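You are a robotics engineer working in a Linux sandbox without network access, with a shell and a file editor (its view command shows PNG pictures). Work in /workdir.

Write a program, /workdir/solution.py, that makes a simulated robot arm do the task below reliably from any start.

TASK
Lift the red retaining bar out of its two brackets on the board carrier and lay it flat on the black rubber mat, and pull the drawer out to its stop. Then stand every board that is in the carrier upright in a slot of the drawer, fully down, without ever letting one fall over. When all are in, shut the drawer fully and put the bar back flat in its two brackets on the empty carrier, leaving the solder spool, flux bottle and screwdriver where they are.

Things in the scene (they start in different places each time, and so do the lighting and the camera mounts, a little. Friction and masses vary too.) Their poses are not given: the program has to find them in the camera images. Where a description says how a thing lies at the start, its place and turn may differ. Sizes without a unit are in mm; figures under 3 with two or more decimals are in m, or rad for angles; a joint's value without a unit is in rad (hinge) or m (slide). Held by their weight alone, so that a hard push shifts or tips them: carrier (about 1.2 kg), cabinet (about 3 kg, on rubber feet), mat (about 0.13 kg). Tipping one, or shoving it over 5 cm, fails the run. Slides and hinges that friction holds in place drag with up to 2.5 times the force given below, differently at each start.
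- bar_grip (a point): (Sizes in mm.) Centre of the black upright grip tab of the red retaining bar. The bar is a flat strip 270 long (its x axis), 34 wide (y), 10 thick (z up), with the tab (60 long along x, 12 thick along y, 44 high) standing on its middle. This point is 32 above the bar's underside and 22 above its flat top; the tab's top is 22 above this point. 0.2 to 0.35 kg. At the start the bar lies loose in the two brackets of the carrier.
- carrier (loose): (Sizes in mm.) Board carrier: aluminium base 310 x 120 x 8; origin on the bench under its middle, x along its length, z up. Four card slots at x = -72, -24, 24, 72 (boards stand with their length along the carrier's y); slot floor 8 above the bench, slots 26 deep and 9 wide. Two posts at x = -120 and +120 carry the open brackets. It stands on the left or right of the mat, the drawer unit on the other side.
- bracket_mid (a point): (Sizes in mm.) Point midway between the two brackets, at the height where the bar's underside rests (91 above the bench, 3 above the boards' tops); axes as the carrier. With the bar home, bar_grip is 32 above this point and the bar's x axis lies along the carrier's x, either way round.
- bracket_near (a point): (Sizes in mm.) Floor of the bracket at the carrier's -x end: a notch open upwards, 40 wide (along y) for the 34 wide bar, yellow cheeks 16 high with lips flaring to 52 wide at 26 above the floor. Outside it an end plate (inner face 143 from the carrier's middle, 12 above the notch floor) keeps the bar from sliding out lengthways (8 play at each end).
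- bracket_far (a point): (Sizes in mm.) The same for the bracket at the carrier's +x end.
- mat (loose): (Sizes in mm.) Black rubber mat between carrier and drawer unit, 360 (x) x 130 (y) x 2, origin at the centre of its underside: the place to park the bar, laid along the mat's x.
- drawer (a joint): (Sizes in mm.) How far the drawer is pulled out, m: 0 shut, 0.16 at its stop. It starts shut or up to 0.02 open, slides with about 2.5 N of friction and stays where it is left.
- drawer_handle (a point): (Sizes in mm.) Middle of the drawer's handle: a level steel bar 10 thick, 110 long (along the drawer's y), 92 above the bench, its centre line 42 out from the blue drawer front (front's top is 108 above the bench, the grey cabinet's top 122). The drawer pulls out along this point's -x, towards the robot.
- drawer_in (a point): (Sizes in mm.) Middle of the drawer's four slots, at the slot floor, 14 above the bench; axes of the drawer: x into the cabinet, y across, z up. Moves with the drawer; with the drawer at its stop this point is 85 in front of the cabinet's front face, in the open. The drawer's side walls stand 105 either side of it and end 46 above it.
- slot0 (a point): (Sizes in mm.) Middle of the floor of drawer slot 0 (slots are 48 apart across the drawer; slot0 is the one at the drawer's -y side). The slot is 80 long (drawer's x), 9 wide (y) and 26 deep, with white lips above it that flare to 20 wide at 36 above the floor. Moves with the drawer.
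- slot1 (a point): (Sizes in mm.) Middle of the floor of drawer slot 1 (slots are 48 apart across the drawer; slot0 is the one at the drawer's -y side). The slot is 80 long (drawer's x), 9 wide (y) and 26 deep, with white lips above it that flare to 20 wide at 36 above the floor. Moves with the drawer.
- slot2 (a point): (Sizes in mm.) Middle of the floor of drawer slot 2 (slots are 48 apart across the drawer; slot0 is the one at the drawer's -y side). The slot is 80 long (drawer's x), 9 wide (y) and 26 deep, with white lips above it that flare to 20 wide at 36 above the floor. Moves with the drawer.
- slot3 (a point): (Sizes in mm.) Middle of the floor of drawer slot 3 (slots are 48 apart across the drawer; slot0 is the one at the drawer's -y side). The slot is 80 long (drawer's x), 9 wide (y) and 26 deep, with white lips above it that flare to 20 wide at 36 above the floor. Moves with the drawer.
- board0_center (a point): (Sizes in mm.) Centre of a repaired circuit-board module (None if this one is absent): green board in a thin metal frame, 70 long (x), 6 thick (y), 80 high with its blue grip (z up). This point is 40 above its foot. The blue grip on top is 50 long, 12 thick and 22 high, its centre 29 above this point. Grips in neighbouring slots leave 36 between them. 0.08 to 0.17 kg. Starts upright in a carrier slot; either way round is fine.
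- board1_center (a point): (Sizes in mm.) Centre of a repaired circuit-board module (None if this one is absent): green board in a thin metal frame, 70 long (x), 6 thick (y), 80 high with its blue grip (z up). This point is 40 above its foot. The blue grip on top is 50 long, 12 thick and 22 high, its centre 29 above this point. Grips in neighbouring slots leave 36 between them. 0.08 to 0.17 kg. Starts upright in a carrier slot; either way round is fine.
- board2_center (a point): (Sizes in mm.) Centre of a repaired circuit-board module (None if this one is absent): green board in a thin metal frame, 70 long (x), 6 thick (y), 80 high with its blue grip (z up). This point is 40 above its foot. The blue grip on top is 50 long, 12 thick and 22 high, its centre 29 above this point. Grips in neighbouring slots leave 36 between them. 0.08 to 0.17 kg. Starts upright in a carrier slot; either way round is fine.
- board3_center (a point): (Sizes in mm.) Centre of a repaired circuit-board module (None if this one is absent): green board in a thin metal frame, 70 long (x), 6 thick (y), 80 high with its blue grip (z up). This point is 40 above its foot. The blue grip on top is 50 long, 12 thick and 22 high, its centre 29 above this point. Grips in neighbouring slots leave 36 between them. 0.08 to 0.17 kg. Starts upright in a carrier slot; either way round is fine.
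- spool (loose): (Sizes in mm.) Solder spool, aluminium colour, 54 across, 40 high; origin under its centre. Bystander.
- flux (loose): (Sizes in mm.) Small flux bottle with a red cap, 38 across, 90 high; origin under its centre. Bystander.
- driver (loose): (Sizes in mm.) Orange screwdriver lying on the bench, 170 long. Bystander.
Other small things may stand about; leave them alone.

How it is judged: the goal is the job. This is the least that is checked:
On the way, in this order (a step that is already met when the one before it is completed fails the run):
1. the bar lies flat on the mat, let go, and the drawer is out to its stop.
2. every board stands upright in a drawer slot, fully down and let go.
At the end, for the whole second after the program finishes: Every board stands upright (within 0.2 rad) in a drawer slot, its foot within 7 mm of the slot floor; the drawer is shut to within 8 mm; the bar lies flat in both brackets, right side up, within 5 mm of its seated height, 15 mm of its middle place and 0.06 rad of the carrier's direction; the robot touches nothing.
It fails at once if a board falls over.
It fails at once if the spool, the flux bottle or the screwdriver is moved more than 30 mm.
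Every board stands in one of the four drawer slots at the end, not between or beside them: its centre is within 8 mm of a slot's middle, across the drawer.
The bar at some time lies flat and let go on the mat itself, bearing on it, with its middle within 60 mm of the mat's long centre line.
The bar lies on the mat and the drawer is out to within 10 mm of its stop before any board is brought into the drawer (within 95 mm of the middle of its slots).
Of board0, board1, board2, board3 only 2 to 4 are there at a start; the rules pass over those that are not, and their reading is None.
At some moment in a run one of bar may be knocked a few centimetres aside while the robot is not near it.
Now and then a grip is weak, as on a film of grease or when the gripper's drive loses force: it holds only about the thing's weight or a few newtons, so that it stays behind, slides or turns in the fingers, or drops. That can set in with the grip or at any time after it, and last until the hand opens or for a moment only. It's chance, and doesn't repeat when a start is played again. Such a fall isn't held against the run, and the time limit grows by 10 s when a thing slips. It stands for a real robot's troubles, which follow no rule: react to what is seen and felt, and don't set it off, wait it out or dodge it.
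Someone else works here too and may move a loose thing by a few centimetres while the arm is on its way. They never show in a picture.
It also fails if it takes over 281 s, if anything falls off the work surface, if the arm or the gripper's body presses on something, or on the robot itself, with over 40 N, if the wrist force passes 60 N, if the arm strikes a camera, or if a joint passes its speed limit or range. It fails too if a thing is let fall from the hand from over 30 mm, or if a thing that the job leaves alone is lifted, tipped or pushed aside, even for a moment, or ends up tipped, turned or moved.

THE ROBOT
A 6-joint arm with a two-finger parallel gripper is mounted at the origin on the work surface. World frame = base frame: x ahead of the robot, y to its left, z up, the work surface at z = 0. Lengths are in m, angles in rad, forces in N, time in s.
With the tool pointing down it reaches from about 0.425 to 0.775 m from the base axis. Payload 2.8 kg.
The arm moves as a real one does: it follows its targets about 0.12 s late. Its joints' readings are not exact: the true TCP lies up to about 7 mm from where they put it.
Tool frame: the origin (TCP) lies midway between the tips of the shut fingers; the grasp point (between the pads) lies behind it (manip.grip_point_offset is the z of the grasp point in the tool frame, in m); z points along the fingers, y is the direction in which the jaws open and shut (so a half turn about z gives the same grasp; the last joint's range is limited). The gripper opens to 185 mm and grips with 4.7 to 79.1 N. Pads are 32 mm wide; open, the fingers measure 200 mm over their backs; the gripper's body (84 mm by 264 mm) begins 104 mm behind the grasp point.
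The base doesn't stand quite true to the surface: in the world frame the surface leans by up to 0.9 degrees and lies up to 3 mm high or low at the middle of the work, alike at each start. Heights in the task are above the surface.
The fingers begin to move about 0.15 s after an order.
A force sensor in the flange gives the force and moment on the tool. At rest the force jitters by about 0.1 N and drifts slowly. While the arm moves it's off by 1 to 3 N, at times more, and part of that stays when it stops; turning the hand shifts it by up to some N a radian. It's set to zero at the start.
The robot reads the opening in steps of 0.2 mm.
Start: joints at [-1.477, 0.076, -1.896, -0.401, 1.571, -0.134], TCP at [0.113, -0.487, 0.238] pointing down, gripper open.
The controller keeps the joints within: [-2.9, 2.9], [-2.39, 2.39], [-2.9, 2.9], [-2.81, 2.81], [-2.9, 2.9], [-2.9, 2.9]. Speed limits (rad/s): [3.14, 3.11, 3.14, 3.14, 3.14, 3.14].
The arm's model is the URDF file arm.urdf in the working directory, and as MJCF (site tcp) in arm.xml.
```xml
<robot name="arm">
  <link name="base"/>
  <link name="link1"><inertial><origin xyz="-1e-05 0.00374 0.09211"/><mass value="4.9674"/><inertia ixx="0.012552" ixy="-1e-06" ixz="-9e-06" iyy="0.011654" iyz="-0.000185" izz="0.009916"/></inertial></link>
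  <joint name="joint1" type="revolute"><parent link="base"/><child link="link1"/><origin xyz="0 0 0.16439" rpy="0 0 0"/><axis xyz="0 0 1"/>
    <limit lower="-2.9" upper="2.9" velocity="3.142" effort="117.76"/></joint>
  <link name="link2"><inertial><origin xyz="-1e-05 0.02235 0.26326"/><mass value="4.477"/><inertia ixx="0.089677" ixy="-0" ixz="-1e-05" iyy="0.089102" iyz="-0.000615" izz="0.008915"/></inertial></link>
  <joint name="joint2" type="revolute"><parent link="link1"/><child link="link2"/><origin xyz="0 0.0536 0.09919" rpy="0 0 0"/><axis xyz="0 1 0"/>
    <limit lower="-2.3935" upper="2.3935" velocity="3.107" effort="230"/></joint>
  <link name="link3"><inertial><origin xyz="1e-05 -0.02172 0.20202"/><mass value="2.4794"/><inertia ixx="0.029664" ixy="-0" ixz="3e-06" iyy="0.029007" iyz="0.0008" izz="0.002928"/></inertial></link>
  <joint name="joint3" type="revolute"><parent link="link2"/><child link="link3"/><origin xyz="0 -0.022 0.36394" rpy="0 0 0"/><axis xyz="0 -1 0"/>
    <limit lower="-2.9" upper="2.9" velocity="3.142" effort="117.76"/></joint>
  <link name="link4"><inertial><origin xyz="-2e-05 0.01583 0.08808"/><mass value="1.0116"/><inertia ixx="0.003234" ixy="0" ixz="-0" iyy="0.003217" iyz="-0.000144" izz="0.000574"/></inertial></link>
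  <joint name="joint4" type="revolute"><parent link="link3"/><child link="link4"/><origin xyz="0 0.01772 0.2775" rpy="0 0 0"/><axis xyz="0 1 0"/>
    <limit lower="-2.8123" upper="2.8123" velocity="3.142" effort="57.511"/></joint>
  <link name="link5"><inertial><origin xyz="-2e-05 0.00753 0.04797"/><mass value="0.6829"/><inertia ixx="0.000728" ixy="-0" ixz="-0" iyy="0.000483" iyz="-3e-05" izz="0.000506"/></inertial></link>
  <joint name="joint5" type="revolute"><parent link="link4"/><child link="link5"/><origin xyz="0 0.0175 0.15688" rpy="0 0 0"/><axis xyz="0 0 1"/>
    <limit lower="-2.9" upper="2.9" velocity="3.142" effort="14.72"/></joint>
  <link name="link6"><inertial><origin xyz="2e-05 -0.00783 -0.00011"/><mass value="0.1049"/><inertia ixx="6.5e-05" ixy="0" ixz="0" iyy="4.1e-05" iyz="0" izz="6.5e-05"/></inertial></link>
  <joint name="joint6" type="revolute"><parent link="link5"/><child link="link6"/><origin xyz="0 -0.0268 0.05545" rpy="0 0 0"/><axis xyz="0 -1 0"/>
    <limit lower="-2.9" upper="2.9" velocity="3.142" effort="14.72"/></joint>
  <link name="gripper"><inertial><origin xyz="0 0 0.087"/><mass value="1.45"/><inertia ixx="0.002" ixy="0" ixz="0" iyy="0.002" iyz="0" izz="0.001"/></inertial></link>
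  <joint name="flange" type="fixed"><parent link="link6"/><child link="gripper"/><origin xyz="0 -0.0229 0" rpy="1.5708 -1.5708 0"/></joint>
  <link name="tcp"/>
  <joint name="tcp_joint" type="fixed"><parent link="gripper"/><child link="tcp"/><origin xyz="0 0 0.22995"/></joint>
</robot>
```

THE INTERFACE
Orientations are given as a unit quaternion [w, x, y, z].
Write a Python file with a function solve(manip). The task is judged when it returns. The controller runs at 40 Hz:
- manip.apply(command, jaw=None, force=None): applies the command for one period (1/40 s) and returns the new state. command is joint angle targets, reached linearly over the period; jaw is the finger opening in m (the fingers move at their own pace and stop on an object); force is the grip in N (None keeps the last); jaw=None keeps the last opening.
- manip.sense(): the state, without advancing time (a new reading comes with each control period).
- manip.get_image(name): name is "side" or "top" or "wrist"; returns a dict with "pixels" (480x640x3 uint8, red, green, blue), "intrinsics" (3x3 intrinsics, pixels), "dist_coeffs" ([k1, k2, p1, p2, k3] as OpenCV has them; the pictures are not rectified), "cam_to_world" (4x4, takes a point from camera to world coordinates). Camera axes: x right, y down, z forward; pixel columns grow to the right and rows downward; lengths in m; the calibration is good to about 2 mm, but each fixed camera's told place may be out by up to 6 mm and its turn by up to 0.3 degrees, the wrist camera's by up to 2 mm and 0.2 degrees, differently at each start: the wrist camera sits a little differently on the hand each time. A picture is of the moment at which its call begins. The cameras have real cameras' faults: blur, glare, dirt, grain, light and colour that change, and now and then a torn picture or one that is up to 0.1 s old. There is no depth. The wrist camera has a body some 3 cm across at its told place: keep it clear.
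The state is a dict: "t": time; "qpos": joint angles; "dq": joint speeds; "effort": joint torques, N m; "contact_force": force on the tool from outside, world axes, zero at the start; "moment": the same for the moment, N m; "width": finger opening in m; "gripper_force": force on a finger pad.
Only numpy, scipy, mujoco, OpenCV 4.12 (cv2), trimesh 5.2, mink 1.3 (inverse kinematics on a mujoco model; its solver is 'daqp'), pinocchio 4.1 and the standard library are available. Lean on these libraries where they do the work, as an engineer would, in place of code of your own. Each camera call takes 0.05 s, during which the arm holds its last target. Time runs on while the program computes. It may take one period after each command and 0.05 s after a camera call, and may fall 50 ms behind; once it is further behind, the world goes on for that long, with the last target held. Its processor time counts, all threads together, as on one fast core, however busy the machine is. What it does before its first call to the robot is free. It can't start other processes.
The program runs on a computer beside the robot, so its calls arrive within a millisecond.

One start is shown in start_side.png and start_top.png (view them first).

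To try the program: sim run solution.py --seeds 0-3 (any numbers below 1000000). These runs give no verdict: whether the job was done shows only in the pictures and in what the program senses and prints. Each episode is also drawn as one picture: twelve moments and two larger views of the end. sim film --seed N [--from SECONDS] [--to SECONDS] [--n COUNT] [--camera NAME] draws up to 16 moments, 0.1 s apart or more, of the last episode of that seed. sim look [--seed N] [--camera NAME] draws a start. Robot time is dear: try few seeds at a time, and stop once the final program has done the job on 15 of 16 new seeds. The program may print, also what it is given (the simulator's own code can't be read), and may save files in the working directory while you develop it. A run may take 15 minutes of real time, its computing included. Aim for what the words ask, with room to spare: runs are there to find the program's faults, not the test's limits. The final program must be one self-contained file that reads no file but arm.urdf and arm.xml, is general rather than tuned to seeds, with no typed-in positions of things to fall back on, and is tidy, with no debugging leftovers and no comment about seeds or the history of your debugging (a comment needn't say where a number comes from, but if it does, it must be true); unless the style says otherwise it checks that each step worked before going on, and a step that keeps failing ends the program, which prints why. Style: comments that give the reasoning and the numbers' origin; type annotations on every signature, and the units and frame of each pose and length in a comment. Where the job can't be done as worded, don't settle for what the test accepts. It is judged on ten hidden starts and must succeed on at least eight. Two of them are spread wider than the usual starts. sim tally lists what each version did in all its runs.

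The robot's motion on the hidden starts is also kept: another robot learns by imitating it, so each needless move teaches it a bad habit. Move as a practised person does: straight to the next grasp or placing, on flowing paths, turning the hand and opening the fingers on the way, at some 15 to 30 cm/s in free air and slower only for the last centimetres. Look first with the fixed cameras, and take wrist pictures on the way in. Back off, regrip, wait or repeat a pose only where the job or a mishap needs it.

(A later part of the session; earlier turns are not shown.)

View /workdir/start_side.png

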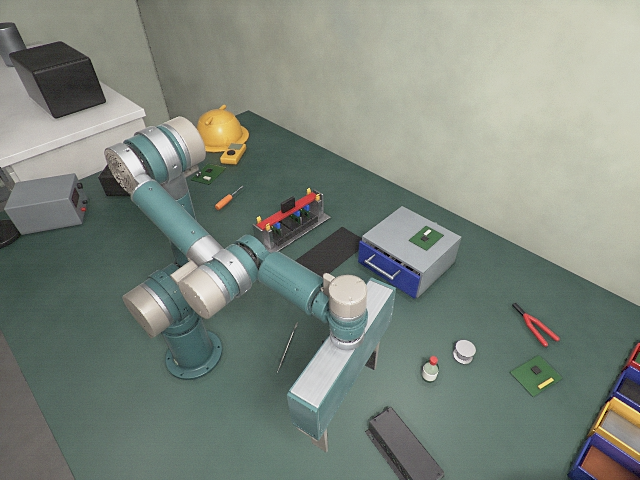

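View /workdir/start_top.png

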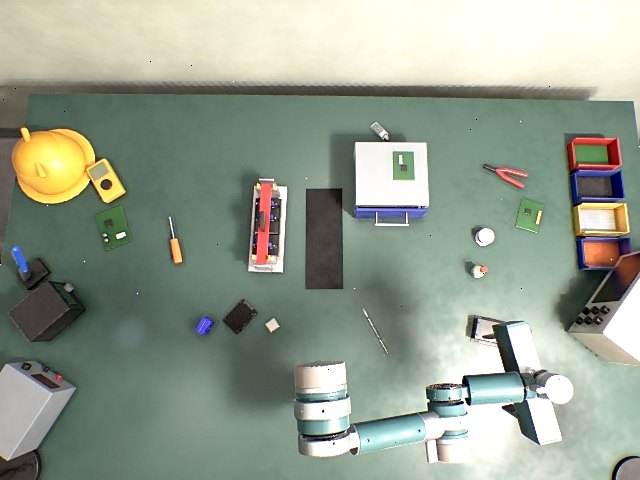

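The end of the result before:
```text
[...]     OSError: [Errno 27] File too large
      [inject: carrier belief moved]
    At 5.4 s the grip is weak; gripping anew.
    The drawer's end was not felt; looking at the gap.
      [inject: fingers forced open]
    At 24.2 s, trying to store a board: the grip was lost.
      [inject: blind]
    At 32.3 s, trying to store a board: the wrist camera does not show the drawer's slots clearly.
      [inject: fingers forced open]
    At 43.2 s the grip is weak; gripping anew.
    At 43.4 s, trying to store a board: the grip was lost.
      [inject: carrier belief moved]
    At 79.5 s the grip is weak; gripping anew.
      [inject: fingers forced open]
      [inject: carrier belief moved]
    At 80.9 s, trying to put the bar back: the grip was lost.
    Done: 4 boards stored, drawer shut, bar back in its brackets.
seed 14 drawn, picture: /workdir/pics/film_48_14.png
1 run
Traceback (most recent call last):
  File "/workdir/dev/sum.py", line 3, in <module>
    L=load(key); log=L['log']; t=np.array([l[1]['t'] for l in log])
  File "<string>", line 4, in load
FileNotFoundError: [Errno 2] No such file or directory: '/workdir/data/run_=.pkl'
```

```bash
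cd /workdir && sed -n 1,560p solution.py
```

```bash
cd /workdir && sed -n 560,1120p solution.py
```

```text
"""Move the boards from their carrier into the drawer, taking the retaining bar off first and putting it back last.

Seeing: every thing is a few boxes whose outline is fitted to a picture. The top camera gives first poses. The
wrist camera corrects them during each descent; it shares the joints' reading error with the hand, so that this
error drops out, and it also catches things that were moved meanwhile.
Moving: a lead point runs along waypoints, and the arm follows its moving average, which rounds the corners and
ramps the speed. Every contact is made slowly and watched with the force sensor.

Conventions: lengths in m (in mm where a comment says so), angles in rad, forces in N, times in s. A "pose" is a
4x4 matrix from a thing's own frame to the world frame as the joint readings give it. A "stance" is the hand's
(x, y, z, yaw) in that world frame: the TCP, and the heading of the tool's x axis, with the tool pointing down.
The "hand frame" is the tool frame turned so that z is up: x points to the camera's side, y along the jaws.
"""
from __future__ import annotations

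from collections import deque
from collections.abc import Callable, Sequence
from dataclasses import dataclass, replace
from typing import Any

import cv2
import mink
import mujoco
import numpy as np
from numpy.lib.stride_tricks import sliding_window_view

Array = np.ndarray
MM = 1e-3
PERIOD = 1 / 40  # s, the controller's


class Mishap(Exception):
    """A step went wrong in a way that trying again may mend."""


class Slipped(Mishap):
    """The thing in the hand has left its place between the fingers."""


class Unseen(Mishap):
    """A camera does not show a thing where it should be."""


class Hopeless(Exception):
    """The task cannot be finished."""


# ------------------------------------------------------------------------------------------------------- poses
def pose(position: Array | Sequence[float], yaw: float = 0.0) -> Array:
    """Level pose from a position (m) and a turn about z (rad), both in the parent frame."""
    matrix = np.eye(4)
    matrix[:2, :2] = [[np.cos(yaw), -np.sin(yaw)], [np.sin(yaw), np.cos(yaw)]]
    matrix[:3, 3] = position
    return matrix


def yaw_of(matrix: Array) -> float:
    """Heading (rad) of a pose's x axis in its parent frame."""
    return float(np.arctan2(matrix[1, 0], matrix[0, 0]))


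def transform(matrix: Array, points: Array | Sequence[float]) -> Array:
    """Points (m) given in a pose's own frame, expressed in its parent frame."""
    return np.asarray(points) @ matrix[:3, :3].T + matrix[:3, 3]


def relative(frame: Array, thing: Array) -> Array:
    """A world pose expressed in the frame of another world pose."""
    return np.linalg.inv(frame) @ thing


def stance_of(matrix: Array) -> Array:
    """The stance (world; m, rad) that puts the hand frame at a world pose."""
    return np.r_[matrix[:3, 3], yaw_of(matrix)]


def levelled(matrix: Array) -> Array:
    """The same pose without roll and pitch."""
    return pose(matrix[:3, 3], yaw_of(matrix))


def at_height(stance: Array, height: float) -> Array:
    """The same stance at another world z (m)."""
    return np.r_[stance[:2], height, stance[3]]


# ------------------------------------------------------------------------------------------------------ shapes
# Weights on (red, green, blue) under which a part is brighter than what lies round it. Differences of channels
# cancel glare and shade. The bench is green, so bare metal stands out best in red and black things in green.
RED, NOT_RED, BLUE, YELLOW, BRIGHT, DARK = range(6)
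CONTRASTS = np.array([[1, -1, 0], [-1, 1, 0], [-.3, -.7, 1], [.6, .4, -1], [.7, .15, .15], [-.15, -.7, -.15]],
                     np.float32)


@dataclass
class Block:
    """An upright box in a thing's own frame. It hides what is behind it; with a colour, its outline is tracked."""
    x: tuple[float, float]  # mm
    y: tuple[float, float]  # mm
    z: tuple[float, float]  # mm; equal values make it a level face, all of whose edges are tracked
    colour: int | None = None
    sides: str = "xXyY"  # the sides that are tracked: x is the -x side, X the +x side, likewise y
    foot: bool = True  # whether lower edges are tracked; no use where a shiny floor mirrors the block
    slides: bool = False  # whether it can slide along x against the rest of the thing


def mirrored(block: Block, axes: str) -> list[Block]:
    """A block and its mirror images in the given axes of its thing."""
    blocks = [block]
    for axis in axes:
        swap = str.maketrans(axis + axis.upper(), axis.upper() + axis)
        blocks += [replace(b, sides=b.sides.translate(swap), **{axis: tuple(-v for v in getattr(b, axis)[::-1])})
                   for b in blocks]
    return blocks


class Shape:
    """A thing's blocks, and points every `spacing` along their level edges; all in m in the thing's own frame."""

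    def __init__(self, blocks: Sequence[Block], spacing: float = 0.006) -> None:
        self.boxes = np.array([[b.x, b.y, b.z] for b in blocks]) * MM  # indexed by block, axis, low or high
        rows = [np.zeros((0, 9))]
        for block, box in zip(blocks, self.boxes):
            # A side's top edge is on the outline when the side faces away from the camera, else its lower edge is.
            levels = [(box[2, 1], -1), (box[2, 0], 1)][:1 + block.foot] if box[2, 1] > box[2, 0] else [(box[2, 1], 0)]
            for side in block.sides if block.colour is not None else "":
                axis, end = "xy".index(side.lower()), int(side.isupper())
                low, high = box[1 - axis]
                along = np.linspace(low, high, max(3, round((high - low) / spacing)) + 2)[1:-1]
                for height, facing in levels:
                    row = np.zeros((len(along), 9))
                    row[:, axis], row[:, 1 - axis], row[:, 2] = box[axis, end], along, height
                    row[:, 3 + axis] = 2 * end - 1
                    row[:, 6:] = facing, block.colour, block.slides
                    rows.append(row)
        table = np.vstack(rows)
        self.points, self.outward = table[:, :3], table[:, 3:6]
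        self.facing, self.colour, self.slides = table[:, 6], table[:, 7].astype(int), table[:, 8]

    def hides(self, eye: Array, points: Array, margin: float) -> Array:
        """Which points the blocks, grown by a margin, hide from the eye (slab test; all in m, own frame)."""
        solids = self.boxes[self.boxes[:, 2, 1] > self.boxes[:, 2, 0]]
        rays = (eye - points).T + 1e-12
        low, high = (solids[:, :, :1] - margin - points.T) / rays, (solids[:, :, 1:] + margin - points.T) / rays
        enter, leave = np.minimum(low, high).max(1), np.maximum(low, high).min(1)
        return ((enter < leave) & (leave > 0) & (enter < 1)).any(0)

    def outline(self, eye: Array) -> Array:
        """Indices of the edge points that make up the outline as seen from the eye (m, own frame)."""
        index = np.flatnonzero(np.einsum("ij,ij->i", eye - self.points, self.outward) * self.facing >= 0)
        return index[~self.hides(eye, self.points[index], -0.2 * MM)]


# Sizes are the task's; those it does not give (racks, posts, lip tips, drawer front, cabinet, fingers) were
# measured in camera pictures.
SLOTS = (-72, -24, 24, 72)  # mm, along the carrier's x and along the drawer's y
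BAR_SEAT = 0.091  # m, the bar's underside in the carrier's frame
CARRIER_FLOOR, DRAWER_FLOOR, MAT_TOP = 0.008, 0.014, 0.002  # m above the bench
SLOT_DEPTH = 0.026  # m, of carrier and drawer slots, without the lips
DRAWER_STOP = 0.160  # m of opening
HANDLE = (-0.127, 0.0, 0.092)  # m, drawer frame
TAB_WIDTH, HANDLE_WIDTH = 0.012, 0.010  # m across the jaws; the boards' grips are as thick as the bar's tab

# Bar frame: origin in the middle of the underside. The tab's sides mirror the red, so only its top is tracked.
BAR = Shape([Block((-135, 135), (-17, 17), (0, 10), RED), Block((-30, 30), (-6, 6), (10, 52)),
             Block((-29, 29), (-5.5, 5.5), (54, 54), NOT_RED)], 0.004)
# Mat and carrier frames: as in the task.
MAT = Shape([Block((-180, 180), (-65, 65), (2, 2), DARK)], 0.008)
CARRIER = Shape([Block((-155, 155), (-60, 60), (0, 8), BRIGHT),  # base
                 Block((-100, 100), (-44, 44), (8, 34), DARK, foot=False),  # rack
                 *mirrored(Block((112, 128), (-33, 33), (8, 91)), "x"),  # posts
                 *mirrored(Block((143, 149), (-25, 25), (8, 103)), "x"),  # end plates
                 *mirrored(Block((112, 128), (26, 28), (118, 118), YELLOW, "xXY"), "xy")])  # tips of the lips
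# Board frame: origin in the middle of the foot, +x towards the wrist camera. The grip's +x face shows now blue,
# now dark, so that its edge is not used.
BOARD = Shape([Block((-25, 25), (-6, 6), (58, 80), BLUE, "xyY"), Block((-35, 35), (-3, 3), (0, 57))], 0.0012)


def drawer_shape(opening: float) -> Shape:
    """Drawer and cabinet at an opening (m). Drawer frame: as drawer_in, but with its origin down on the bench."""
    face = opening / MM - 75  # mm, x of the cabinet's front face
    blocks = [Block((face, face + 220), (-120, 120), (122, 122), BRIGHT, slides=True),  # cabinet
              Block((face, face + 220), (-120, 120), (0, 121)),
              Block((-85, -77), (-118, 118), (108, 108), BLUE),  # drawer front
              Block((-85, -77), (-118, 118), (8, 107)),
              Block((-130.5, -123.5), (-55, 55), (92, 92), BRIGHT, "xX"),  # the part of the round handle that shines
              *mirrored(Block((-120, -88), (46.5, 53.5), (92, 92), BRIGHT, "yY"), "y")]  # the handle's posts
    if face > 50:  # the rack is in the open
        blocks.append(Block((-44, 44), (-100, 100), (40, 40), DARK, "xX"))
        for y in SLOTS:  # the outer edges and the ends of the white lips
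            blocks += mirrored(Block((-40, 40), (y + 8, y + 13), (51, 51), BRIGHT, "xXY"), "y")
    return Shape(blocks, 0.007)


def finger_shape(width: float) -> Shape:
    """The tapering fingers and their slides at an opening (m), in the hand frame."""
    y = width / 2 / MM
    return Shape([*mirrored(Block((-16, 16), (y, y + 8), (0, 50)), "y"),
                  *mirrored(Block((-16, 16), (y, y + 13), (50, 115)), "y"),
                  *mirrored(Block((-16, 16), (y + 13, y + 75), (107, 115)), "y")])


# ------------------------------------------------------------------------------------------------------ seeing
WRIST_ROWS = 378  # the gripper's body fills the wrist picture from about this row down
SURE = 0.5  # share of an outline that must lie on edges of the picture for a fit to count
# Freedoms: standard deviations of a fit about its guess; x, y, z (m), roll, pitch, yaw (rad) in the thing's frame.
# Tilt is held tight: things stand flat, and a free tilt would only soak up errors of the outline.
FROM_AFAR = (0.03, 0.03, 0.002, 0.002, 0.002, 0.1)  # the top camera is too far away to judge heights
LOOSE = (0.03, 0.03, 0.008, 0.002, 0.002, 0.1)
AT_KNOWN_HEIGHT = (0.03, 0.03, 0.001, 0.002, 0.002, 0.1)
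ALONG_SLOT = (0.005, 0.005, 0.0003, 0.002, 0.002, 0.02)
TUMBLED = (0.03, 0.03, 0.03, 0.01, 0.2, 0.1)
IN_JAWS = (0.0003, 0.003, 0.01, 0.002, 0.002, 0.003)


class Picture:
    """A rectified picture, and the screens: shapes, with their world poses, that stand in front of the scene."""

    def __init__(self, shot: dict[str, Any], screens: Sequence[tuple[Shape, Array]] = (), rows: int = 480) -> None:
        pixels = shot["pixels"]
        if np.any(shot["dist_coeffs"]):
            pixels = cv2.undistort(pixels, shot["intrinsics"], shot["dist_coeffs"])
        pixels = pixels[:rows]
        gain = np.float32(np.clip(110 / (pixels[::8, ::8].mean() + 1), 1, 5))  # one edge threshold for any light
        self.pixels = cv2.GaussianBlur(pixels * gain, (5, 5), 0.8)
        self.eye = shot["cam_to_world"][:3, 3]  # m, world
        self.projection = shot["intrinsics"] @ np.linalg.inv(shot["cam_to_world"])[:3]  # world (m) to pixels
        self.screens = list(screens)

    def project(self, points: Array) -> Array:
        """Pixel coordinates of world points (m)."""
        image = points @ self.projection[:, :3].T + self.projection[:, 3]
        return image[..., :2] / image[..., 2:]

    def sample(self, where: Array) -> Array:
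        """Colours at an (n, m, 2) array of pixel coordinates."""
        return cv2.remap(self.pixels, where.astype(np.float32), None, cv2.INTER_LINEAR,
                         borderMode=cv2.BORDER_REPLICATE)

    def shows(self, points: Array) -> Array:
        """Which world points (m) lie in the picture and clear of the screens."""
        pixels = self.project(points)
        seen = ((pixels > 4) & (pixels < np.array(self.pixels.shape[1::-1]) - 5)).all(1)
        for screen, place in self.screens:
            local = np.linalg.inv(place)
            seen &= ~screen.hides(transform(local, self.eye), transform(local, points), 1.5 * MM)
        return seen

    def outline(self, shape: Shape, place: Array) -> Array:
        """Indices of the shape's edge points that would show if it stood at a world pose."""
        index = shape.outline(transform(np.linalg.inv(place), self.eye))
        return index[self.shows(transform(place, shape.points[index]))]


@dataclass
class Fit:
    """A shape fitted to a picture."""
    pose: Array  # world, m
    support: float = 0.0  # share of the outline in view that lies on edges of the picture
    slide: float = 0.0  # m, shift of the sliding blocks along the shape's x
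    points: int = 0  # number of outline points in view

    def merit(self) -> float:
        """For choosing among fits of one thing: points on edges, less half of those that are not."""
        return self.points * (1.5 * self.support - 0.5)


def search(picture: Picture, shape: Shape, guess: Array, reach: tuple[float, float], turn: float, cell: float) -> Array:
    """Best world pose of a shape within reach (m, along the guess's x and y) and turn (rad) of a guessed one.

    The picture is warped to a plan view (`cell` m per pixel) at the height of each group of edges. There a shift
    of the shape is a shift of pixels, so all places are scored at once. Each edge point's vote is capped, so that
    a whole faint outline beats a piece of a strong one.
    """
    index = shape.outline(transform(np.linalg.inv(guess), picture.eye))
    index = index[::1 + len(index) // 160]
    points, outward = shape.points[index], shape.outward[index]
    radius = np.linalg.norm(points[:, :2], axis=1).max()
    steps = np.ceil(np.array(reach) / cell).astype(int)
    half = steps + int(radius / cell) + 2
    layers, layer_of = np.unique(np.c_[points[:, 2], shape.colour[index]], axis=0, return_inverse=True)
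    votes = []  # four maps a layer: how well each pixel suits an edge facing -x, +x, -y, +y
    for height, colour in layers:
        plan = np.array([[cell, 0, -half[0] * cell], [0, cell, -half[1] * cell], [0, 0, height], [0, 0, 1]])
        view = cv2.warpPerspective(picture.pixels, picture.projection @ guess @ plan, tuple(2 * half + 1),
< truncated lines 286-289 >
..._x, scale=0.25)
            slope = (100 * slope / (np.abs(slope) + 20)).astype(np.int8)
            votes += [slope, -slope]
    windows = sliding_window_view(np.array(votes), tuple(2 * steps[::-1] + 1), axis=(1, 2))
    vote_map = 4 * layer_of + 2 * (outward[:, 1] != 0) + (outward.sum(1) > 0)
    # A slight preference for the guess settles directions that the picture says nothing about.
    across, along = np.ogrid[-1:1:(2 * steps[1] + 1) * 1j, -1:1:(2 * steps[0] + 1) * 1j]
    preference = 1 - 0.05 * np.hypot(across, along)
    best_score, best = -np.inf, guess
    for yaw in np.linspace(-turn, turn, 2 * int(np.ceil(turn * radius / (1.5 * cell))) + 1):
        cells = np.rint(transform(pose((0, 0, 0), yaw), points)[:, :2] / cell).astype(int) + half - steps
        score = windows[vote_map, cells[:, 1], cells[:, 0]].sum(0, dtype=np.int16) * preference
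        row, column = np.unravel_index(score.argmax(), score.shape)
        if score[row, column] > best_score:
            best_score = score[row, column]
            best = guess @ pose(((column - steps[0]) * cell, (row - steps[1]) * cell, 0), yaw)
    return best


def find_edges(picture: Picture, pixels: Array, normals: Array, colours: Array, span: int) -> tuple[Array, Array]:
    """How far out along its normal each point's edge lies (pixels, within +-span), and how clear it is (0 to 1)."""
    offsets = np.arange(-span - 3, span + 4)
    profile = np.einsum("nkc,nc->nk", picture.sample(pixels[:, None] + offsets[:, None] * normals[:, None]),
                        CONTRASTS[colours])
    # The edge is the steepest fall of the part's contrast on the way out, nearer ones preferred.
    fall = np.maximum(profile[:, :-2] - profile[:, 2:], 0)
    peak = 2 + (fall[:, 2:-2] * (1 - 0.5 * (offsets[3:-3] / span) ** 2)).argmax(1)
    around = np.take_along_axis(fall, peak[:, None] + np.arange(-2, 3), 1)
    strength = around[:, 2]
    crest = np.maximum(around - 0.5 * strength[:, None], 0) + 1e-6  # its centroid gives the fraction of a pixel
    return offsets[1 + peak] + crest @ np.arange(-2, 3) / crest.sum(1), np.clip((strength - 3) / 9, 0, 1)


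def refine(picture: Picture, shape: Shape, guess: Array, freedom: Sequence[float],
           spans: Sequence[int] = (9, 5, 3)) -> Fit:
    """Fit a shape's outline to the picture's edges, looking for them within shrinking spans (pixels).

    Gauss-Newton from a guessed world pose. Beside the pose there are two unknowns: by how many pixels blur and
    overexposure swell the outline, and the shift (m) of the sliding blocks.
    """
    prior = np.diag(1 / np.r_[freedom, 0.4, 0.008] ** 2)
    state, fit = np.zeros(8), Fit(guess)
    for span in spans:
        index = picture.outline(shape, fit.pose)
        if len(index) < 8:
            return Fit(guess)
        points, outward = shape.points[index] + np.outer(shape.slides[index], (fit.slide, 0, 0)), shape.outward[index]
        camera = picture.projection @ fit.pose
        image = points @ camera[:, :3].T + camera[:, 3]
        pixels = image[:, :2] / image[:, 2:]
        slope = (camera[None, :2, :3] - pixels[:, :, None] * camera[2, :3]) / image[:, 2, None, None]  # pixels per m
        along = np.einsum("nij,nj->ni", slope, np.cross(outward, (0, 0, 1)))
        normals = along[:, ::-1] * (1, -1) / np.linalg.norm(along, axis=1, keepdims=True)
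        normals *= np.sign(np.einsum("ni,nij,nj->n", normals, slope, outward))[:, None]
        found, trust = find_edges(picture, pixels, normals, shape.colour[index], span)
        gap = found - state[6]

        pull = np.einsum("ni,nij->nj", normals, slope)
        jacobian = np.c_[pull, np.cross(points, pull), np.ones(len(index)), pull[:, 0] * shape.slides[index]]
        step = np.zeros(8)
        for scale in np.geomspace(span / 2, 0.7, 5):  # Cauchy weights, tightened bit by bit, shed false edges
            weighted = jacobian.T * trust / (1 + ((gap - jacobian @ step) / scale) ** 2)
            step = np.linalg.solve(weighted @ jacobian + prior, weighted @ gap - prior @ state)
        state += step
        change = pose(step[:3])
        change[:3, :3] = cv2.Rodrigues(step[3:6])[0]
        on_edge = (np.abs(gap - jacobian @ step) < 1.5) & (trust > 0.3)
        fit = Fit(fit.pose @ change, float(on_edge.mean()), state[7], len(index))
    return fit


def track(picture: Picture, shape: Shape, last: Array, freedom: Sequence[float], turn: float = 0.2) -> Fit:
    """Fit a thing in a wrist picture at its last world pose or, if that is clearly better, up to 75 mm from it."""
    stayed = refine(picture, shape, last, freedom)
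    moved = refine(picture, shape, search(picture, shape, last, (0.075, 0.075), turn, 0.003), freedom)
    return moved if moved.merit() > stayed.merit() + 2 else stayed


def blueness(picture: Picture, board: Array) -> float | None:
    """How much bluer than its sides the grip's top is, for a board at a world pose; None if that place is hidden.

    The comparison takes out lens flare, which is bluish too.
    """
    strips = []
    for y in (0, -16, 16):  # mm; the strips' ends show beside the bar when it lies over the boards
        points = transform(board, [(x * MM, (y + dy) * MM, 0.080) for x in (-22, -20, -10, 0, 10, 20, 22)
                                   for dy in (-2, 2)])
        points = points[picture.shows(points)]
        if len(points):
            strips.append(np.percentile(picture.sample(picture.project(points)[None])[0] @ CONTRASTS[BLUE], 70))
        elif y == 0:
            return None
    return float(strips[0] - min(strips[1:], default=0.0))


# ------------------------------------------------------------------------------------------------------ moving
FREE_SPEED, LIFT_SPEED, LOOK_SPEED, NEAR_SPEED, SLOT_SPEED, TOUCH_SPEED = 0.28, 0.2, 0.15, 0.07, 0.05, 0.015  # m/s
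TURN_SPEED = 1.4  # rad/s of yaw; with the base's turning added, the last joint stays under its 3.14
OPEN = 0.038  # m: leaves the fingers about 14 mm clear of both a grip and its neighbours, or handle and drawer front
TOOL_DOWN = np.diag([1.0, -1.0, -1.0, 1.0])  # between the hand frame and the tool frame, either way
LEVER = 0.26  # m from the force sensor to where things touch, between the fingers (0.22) and a board's foot (0.29)
# Friction makes a joint that reverses start late, which bends a straight lift by 3 mm, until the joint's own
# controller has caught up. So its target gets a fading lead. Size and fading were fitted to logged joint readings.
FRICTION_LEAD = np.array([0.5, 1.5, 3.2, 2.8, 0.0, 0.5]) * 1e-3  # rad
FRICTION_FADE = 0.6  # s


class Arm:
    """Smooth, force-watched motion of the hand, pointing down, along a route of stances."""

    def __init__(self, manip: Any, model: mujoco.MjModel) -> None:
        self.manip = manip
        self.state = manip.sense()
        self.measured = mink.Configuration(model, self.state["qpos"])
        self.commanded = mink.Configuration(model, self.state["qpos"])
        self.limits = [mink.ConfigurationLimit(model)]
        self.task = mink.FrameTask("tcp", "site", position_cost=1.0, orientation_cost=1.0)
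        self.smoothing = np.hanning(17)[1:-1] / np.hanning(17).sum()  # weights over 0.375 s of the trail
        self.trail = np.tile(self.stance(), (len(self.smoothing), 1))  # the lead point's last stances, newest last
        self.route: deque[tuple[Array, float]] = deque()  # stances ahead, each with the speed (m/s) towards it
        self.forces: deque[Array] = deque([self.force()], maxlen=16)  # N, world, the last 0.4 s
        self.jaw, self.grip = OPEN, 20.0  # m, N
        self.holding: float | None = None  # m, thickness of the thing in the hand
        self.behind = 0  # periods that the lead point has to make up after a picture
        self.tare = self.force()  # N, world, at the start of the last move by feel
        self.heading = np.zeros(6)  # -1 to 1, the way each joint last turned
        self.caught_up = np.zeros(6)  # the same, delayed as the joints' controllers take up the friction

    def hand(self) -> Array:
        """World pose of the hand frame, from the joint readings."""
        self.measured.update(self.state["qpos"])
        return self.measured.get_transform_frame_to_world("tcp", "site").as_matrix() @ TOOL_DOWN

    def stance(self) -> Array:
        """Where the hand is (world; m, rad)."""
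        return stance_of(self.hand())

    def bound_for(self) -> Array:
        """Where the route ends (world; m, rad)."""
        return (self.route[-1][0] if self.route else self.trail[-1]).copy()

    def force(self) -> Array:
        """Force on the tool (N, world) with the sensor's offset. Sideways the moment gives it with far less noise."""
        moment = self.state["moment"]
        return np.array([-moment[1] / LEVER, moment[0] / LEVER, self.state["contact_force"][2]])

    def jump(self) -> Array:
        """Change of force (N, world) against 0.2 to 0.4 s ago: shows a contact but not the sensor's wandering."""
        return self.forces[-1] - np.mean(list(self.forces)[:8], axis=0)

    def push(self) -> Array:
        """Change of force (N, world) since the last move by feel began."""
        return self.forces[-1] - self.tare

    def go(self, stance: Array, speed: float) -> None:
        """Add a straight move at a speed (m/s) to the route."""
        self.route.append((np.array(stance), speed))

    def swing(self, goal: Array) -> None:
        """Add an arch from the route's end to a stance, turning the hand on the way."""
        start = self.bound_for()
        distance = np.linalg.norm(goal[:2] - start[:2])
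        top = max(start[2], goal[2], min(start[2], goal[2]) + min(0.06, 0.3 * distance))
        nearest = min(np.hypot(*start[:2]), np.hypot(*goal[:2]), 0.42)  # m; don't cut close past the base
        for u in np.linspace(0, 1, 21)[1:]:  # cubic Bezier curve, its inner control points above its ends
            point = start + (goal - start) * u * u * (3 - 2 * u)
            point[2] = (1 - u) ** 3 * start[2] + 3 * u * (1 - u) * top + u ** 3 * goal[2]
            point[:2] *= max(1.0, nearest / np.hypot(*point[:2]))
            self.go(point, FREE_SPEED)

    def shift(self, offset: Array) -> None:
        """Move the present target and the whole route by an offset (m, world)."""
        self.trail[:, :3] += offset
        for stance, _ in self.route:
            stance[:3] += offset

    def halt(self) -> None:
        """Stop at once. The targets run ahead of the arm, so they are taken back to where it is."""
        self.route.clear()
        self.trail[:] = self.stance()

    def resting(self) -> bool:
        """Whether the targets have come to the end of the route."""
        return not self.route and np.ptp(self.trail, axis=0).max() < 0.0003

    def _advance(self) -> None:
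        """Move the lead point along the route for one period."""
        lead, time = self.trail[-1], PERIOD
        while self.route and time > 0:
            goal, speed = self.route[0]
            needed = max(np.linalg.norm(goal[:3] - lead[:3]) / speed, abs(goal[3] - lead[3]) / TURN_SPEED)
            lead = self.route.popleft()[0] if needed <= time else lead + (goal - lead) * time / needed
            time -= needed
        self.trail = np.vstack([self.trail[1:], lead])

    def _joints_for(self, target: Array) -> Array:
        """Joint targets (rad) for a stance near the last one."""
        self.task.set_target(mink.SE3.from_matrix(pose(target[:3], target[3]) @ TOOL_DOWN))
        before = self.commanded.q
        for _ in range(2):
            velocity = mink.solve_ik(self.commanded, [self.task], 1.0, "daqp", damping=1e-5, limits=self.limits)
            self.commanded.integrate_inplace(velocity, 1.0)
        if np.linalg.norm(self.task.compute_error(self.commanded)) > 0.003:
            self.halt()
            self.commanded.update(self.state["qpos"])
            raise Mishap("the place is out of the arm's reach")
        self.heading = np.clip(self.heading + (self.commanded.q - before) / 0.0005, -1, 1)  # flips within 1 mrad
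        self.caught_up += (self.heading - self.caught_up) * PERIOD / FRICTION_FADE
        return self.commanded.q + FRICTION_LEAD * (self.heading - self.caught_up)

    def step(self) -> None:
        """Run one control period; stop and raise if the hand hits something or loses what it holds."""
        for _ in range(1 + self.behind):
            self._advance()
        self.behind = 0
        joints = self._joints_for(self.smoothing @ self.trail)
        self.state = self.manip.apply(joints, jaw=self.jaw, force=self.grip)
        self.forces.append(self.force())
        if self.holding is not None and abs(self.state["width"] - self.holding) > 0.004:
            self.halt()
            self.holding, self.jaw = None, OPEN
            raise Slipped("the grip was lost")
        if self.route and np.linalg.norm(self.jump()) > 25:  # N, well above what the arm's accelerations give
            self.halt()
            raise Mishap("the hand ran into something")

    def weak(self) -> bool:
        """Whether the pads press with clearly less than the force that was ordered."""
        return self.state["gripper_force"] < 0.75 * self.grip

    def wait(self, duration: float) -> None:
        """Follow the route, if there is one, for a time (s)."""
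        for _ in range(round(duration / PERIOD)):
            self.step()

    def run(self, until: Callable[[], bool]) -> None:
        """Follow the route until a condition holds or the route is done."""
        while not (self.resting() or until()):
            self.step()

    def feel(self, met: Callable[[], bool], give: Array | None = None) -> bool:
        """Follow the route to its end, or halt when `met` says so and return True.

        `give` (3x3, world) projects on the directions in which the hand yields to force. At 1 mm/s per N the
        stiff arm, 0.12 s late as it is, does not ring.
        """
        self.tare = np.mean(list(self.forces)[-4:], axis=0)
        while not self.resting():
            self.step()
            if met():
                self.halt()
                return True
            if give is not None:
                push = give @ self.push()
                size = np.linalg.norm(push)
                if size > 1.5:  # N, above the sensor's wandering
                    self.shift(push / size * min(size - 1.5, 8.0) * MM * PERIOD)
        return False

    def shoot(self, camera: str) -> dict[str, Any]:
        """Take a picture. That holds the targets for two periods; one is made up before it and one after."""
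        self.behind += 1
        self.step()
        shot = self.manip.get_image(camera)
        self.behind = 1
        return shot

    def close(self, thickness: float, grip: float) -> None:
        """Shut the fingers with a force (N) and check that they hold something of a thickness (m)."""
        self.jaw, self.grip = 0.0, grip
        widths = deque(maxlen=3)
        for _ in range(round(1.2 / PERIOD)):
```

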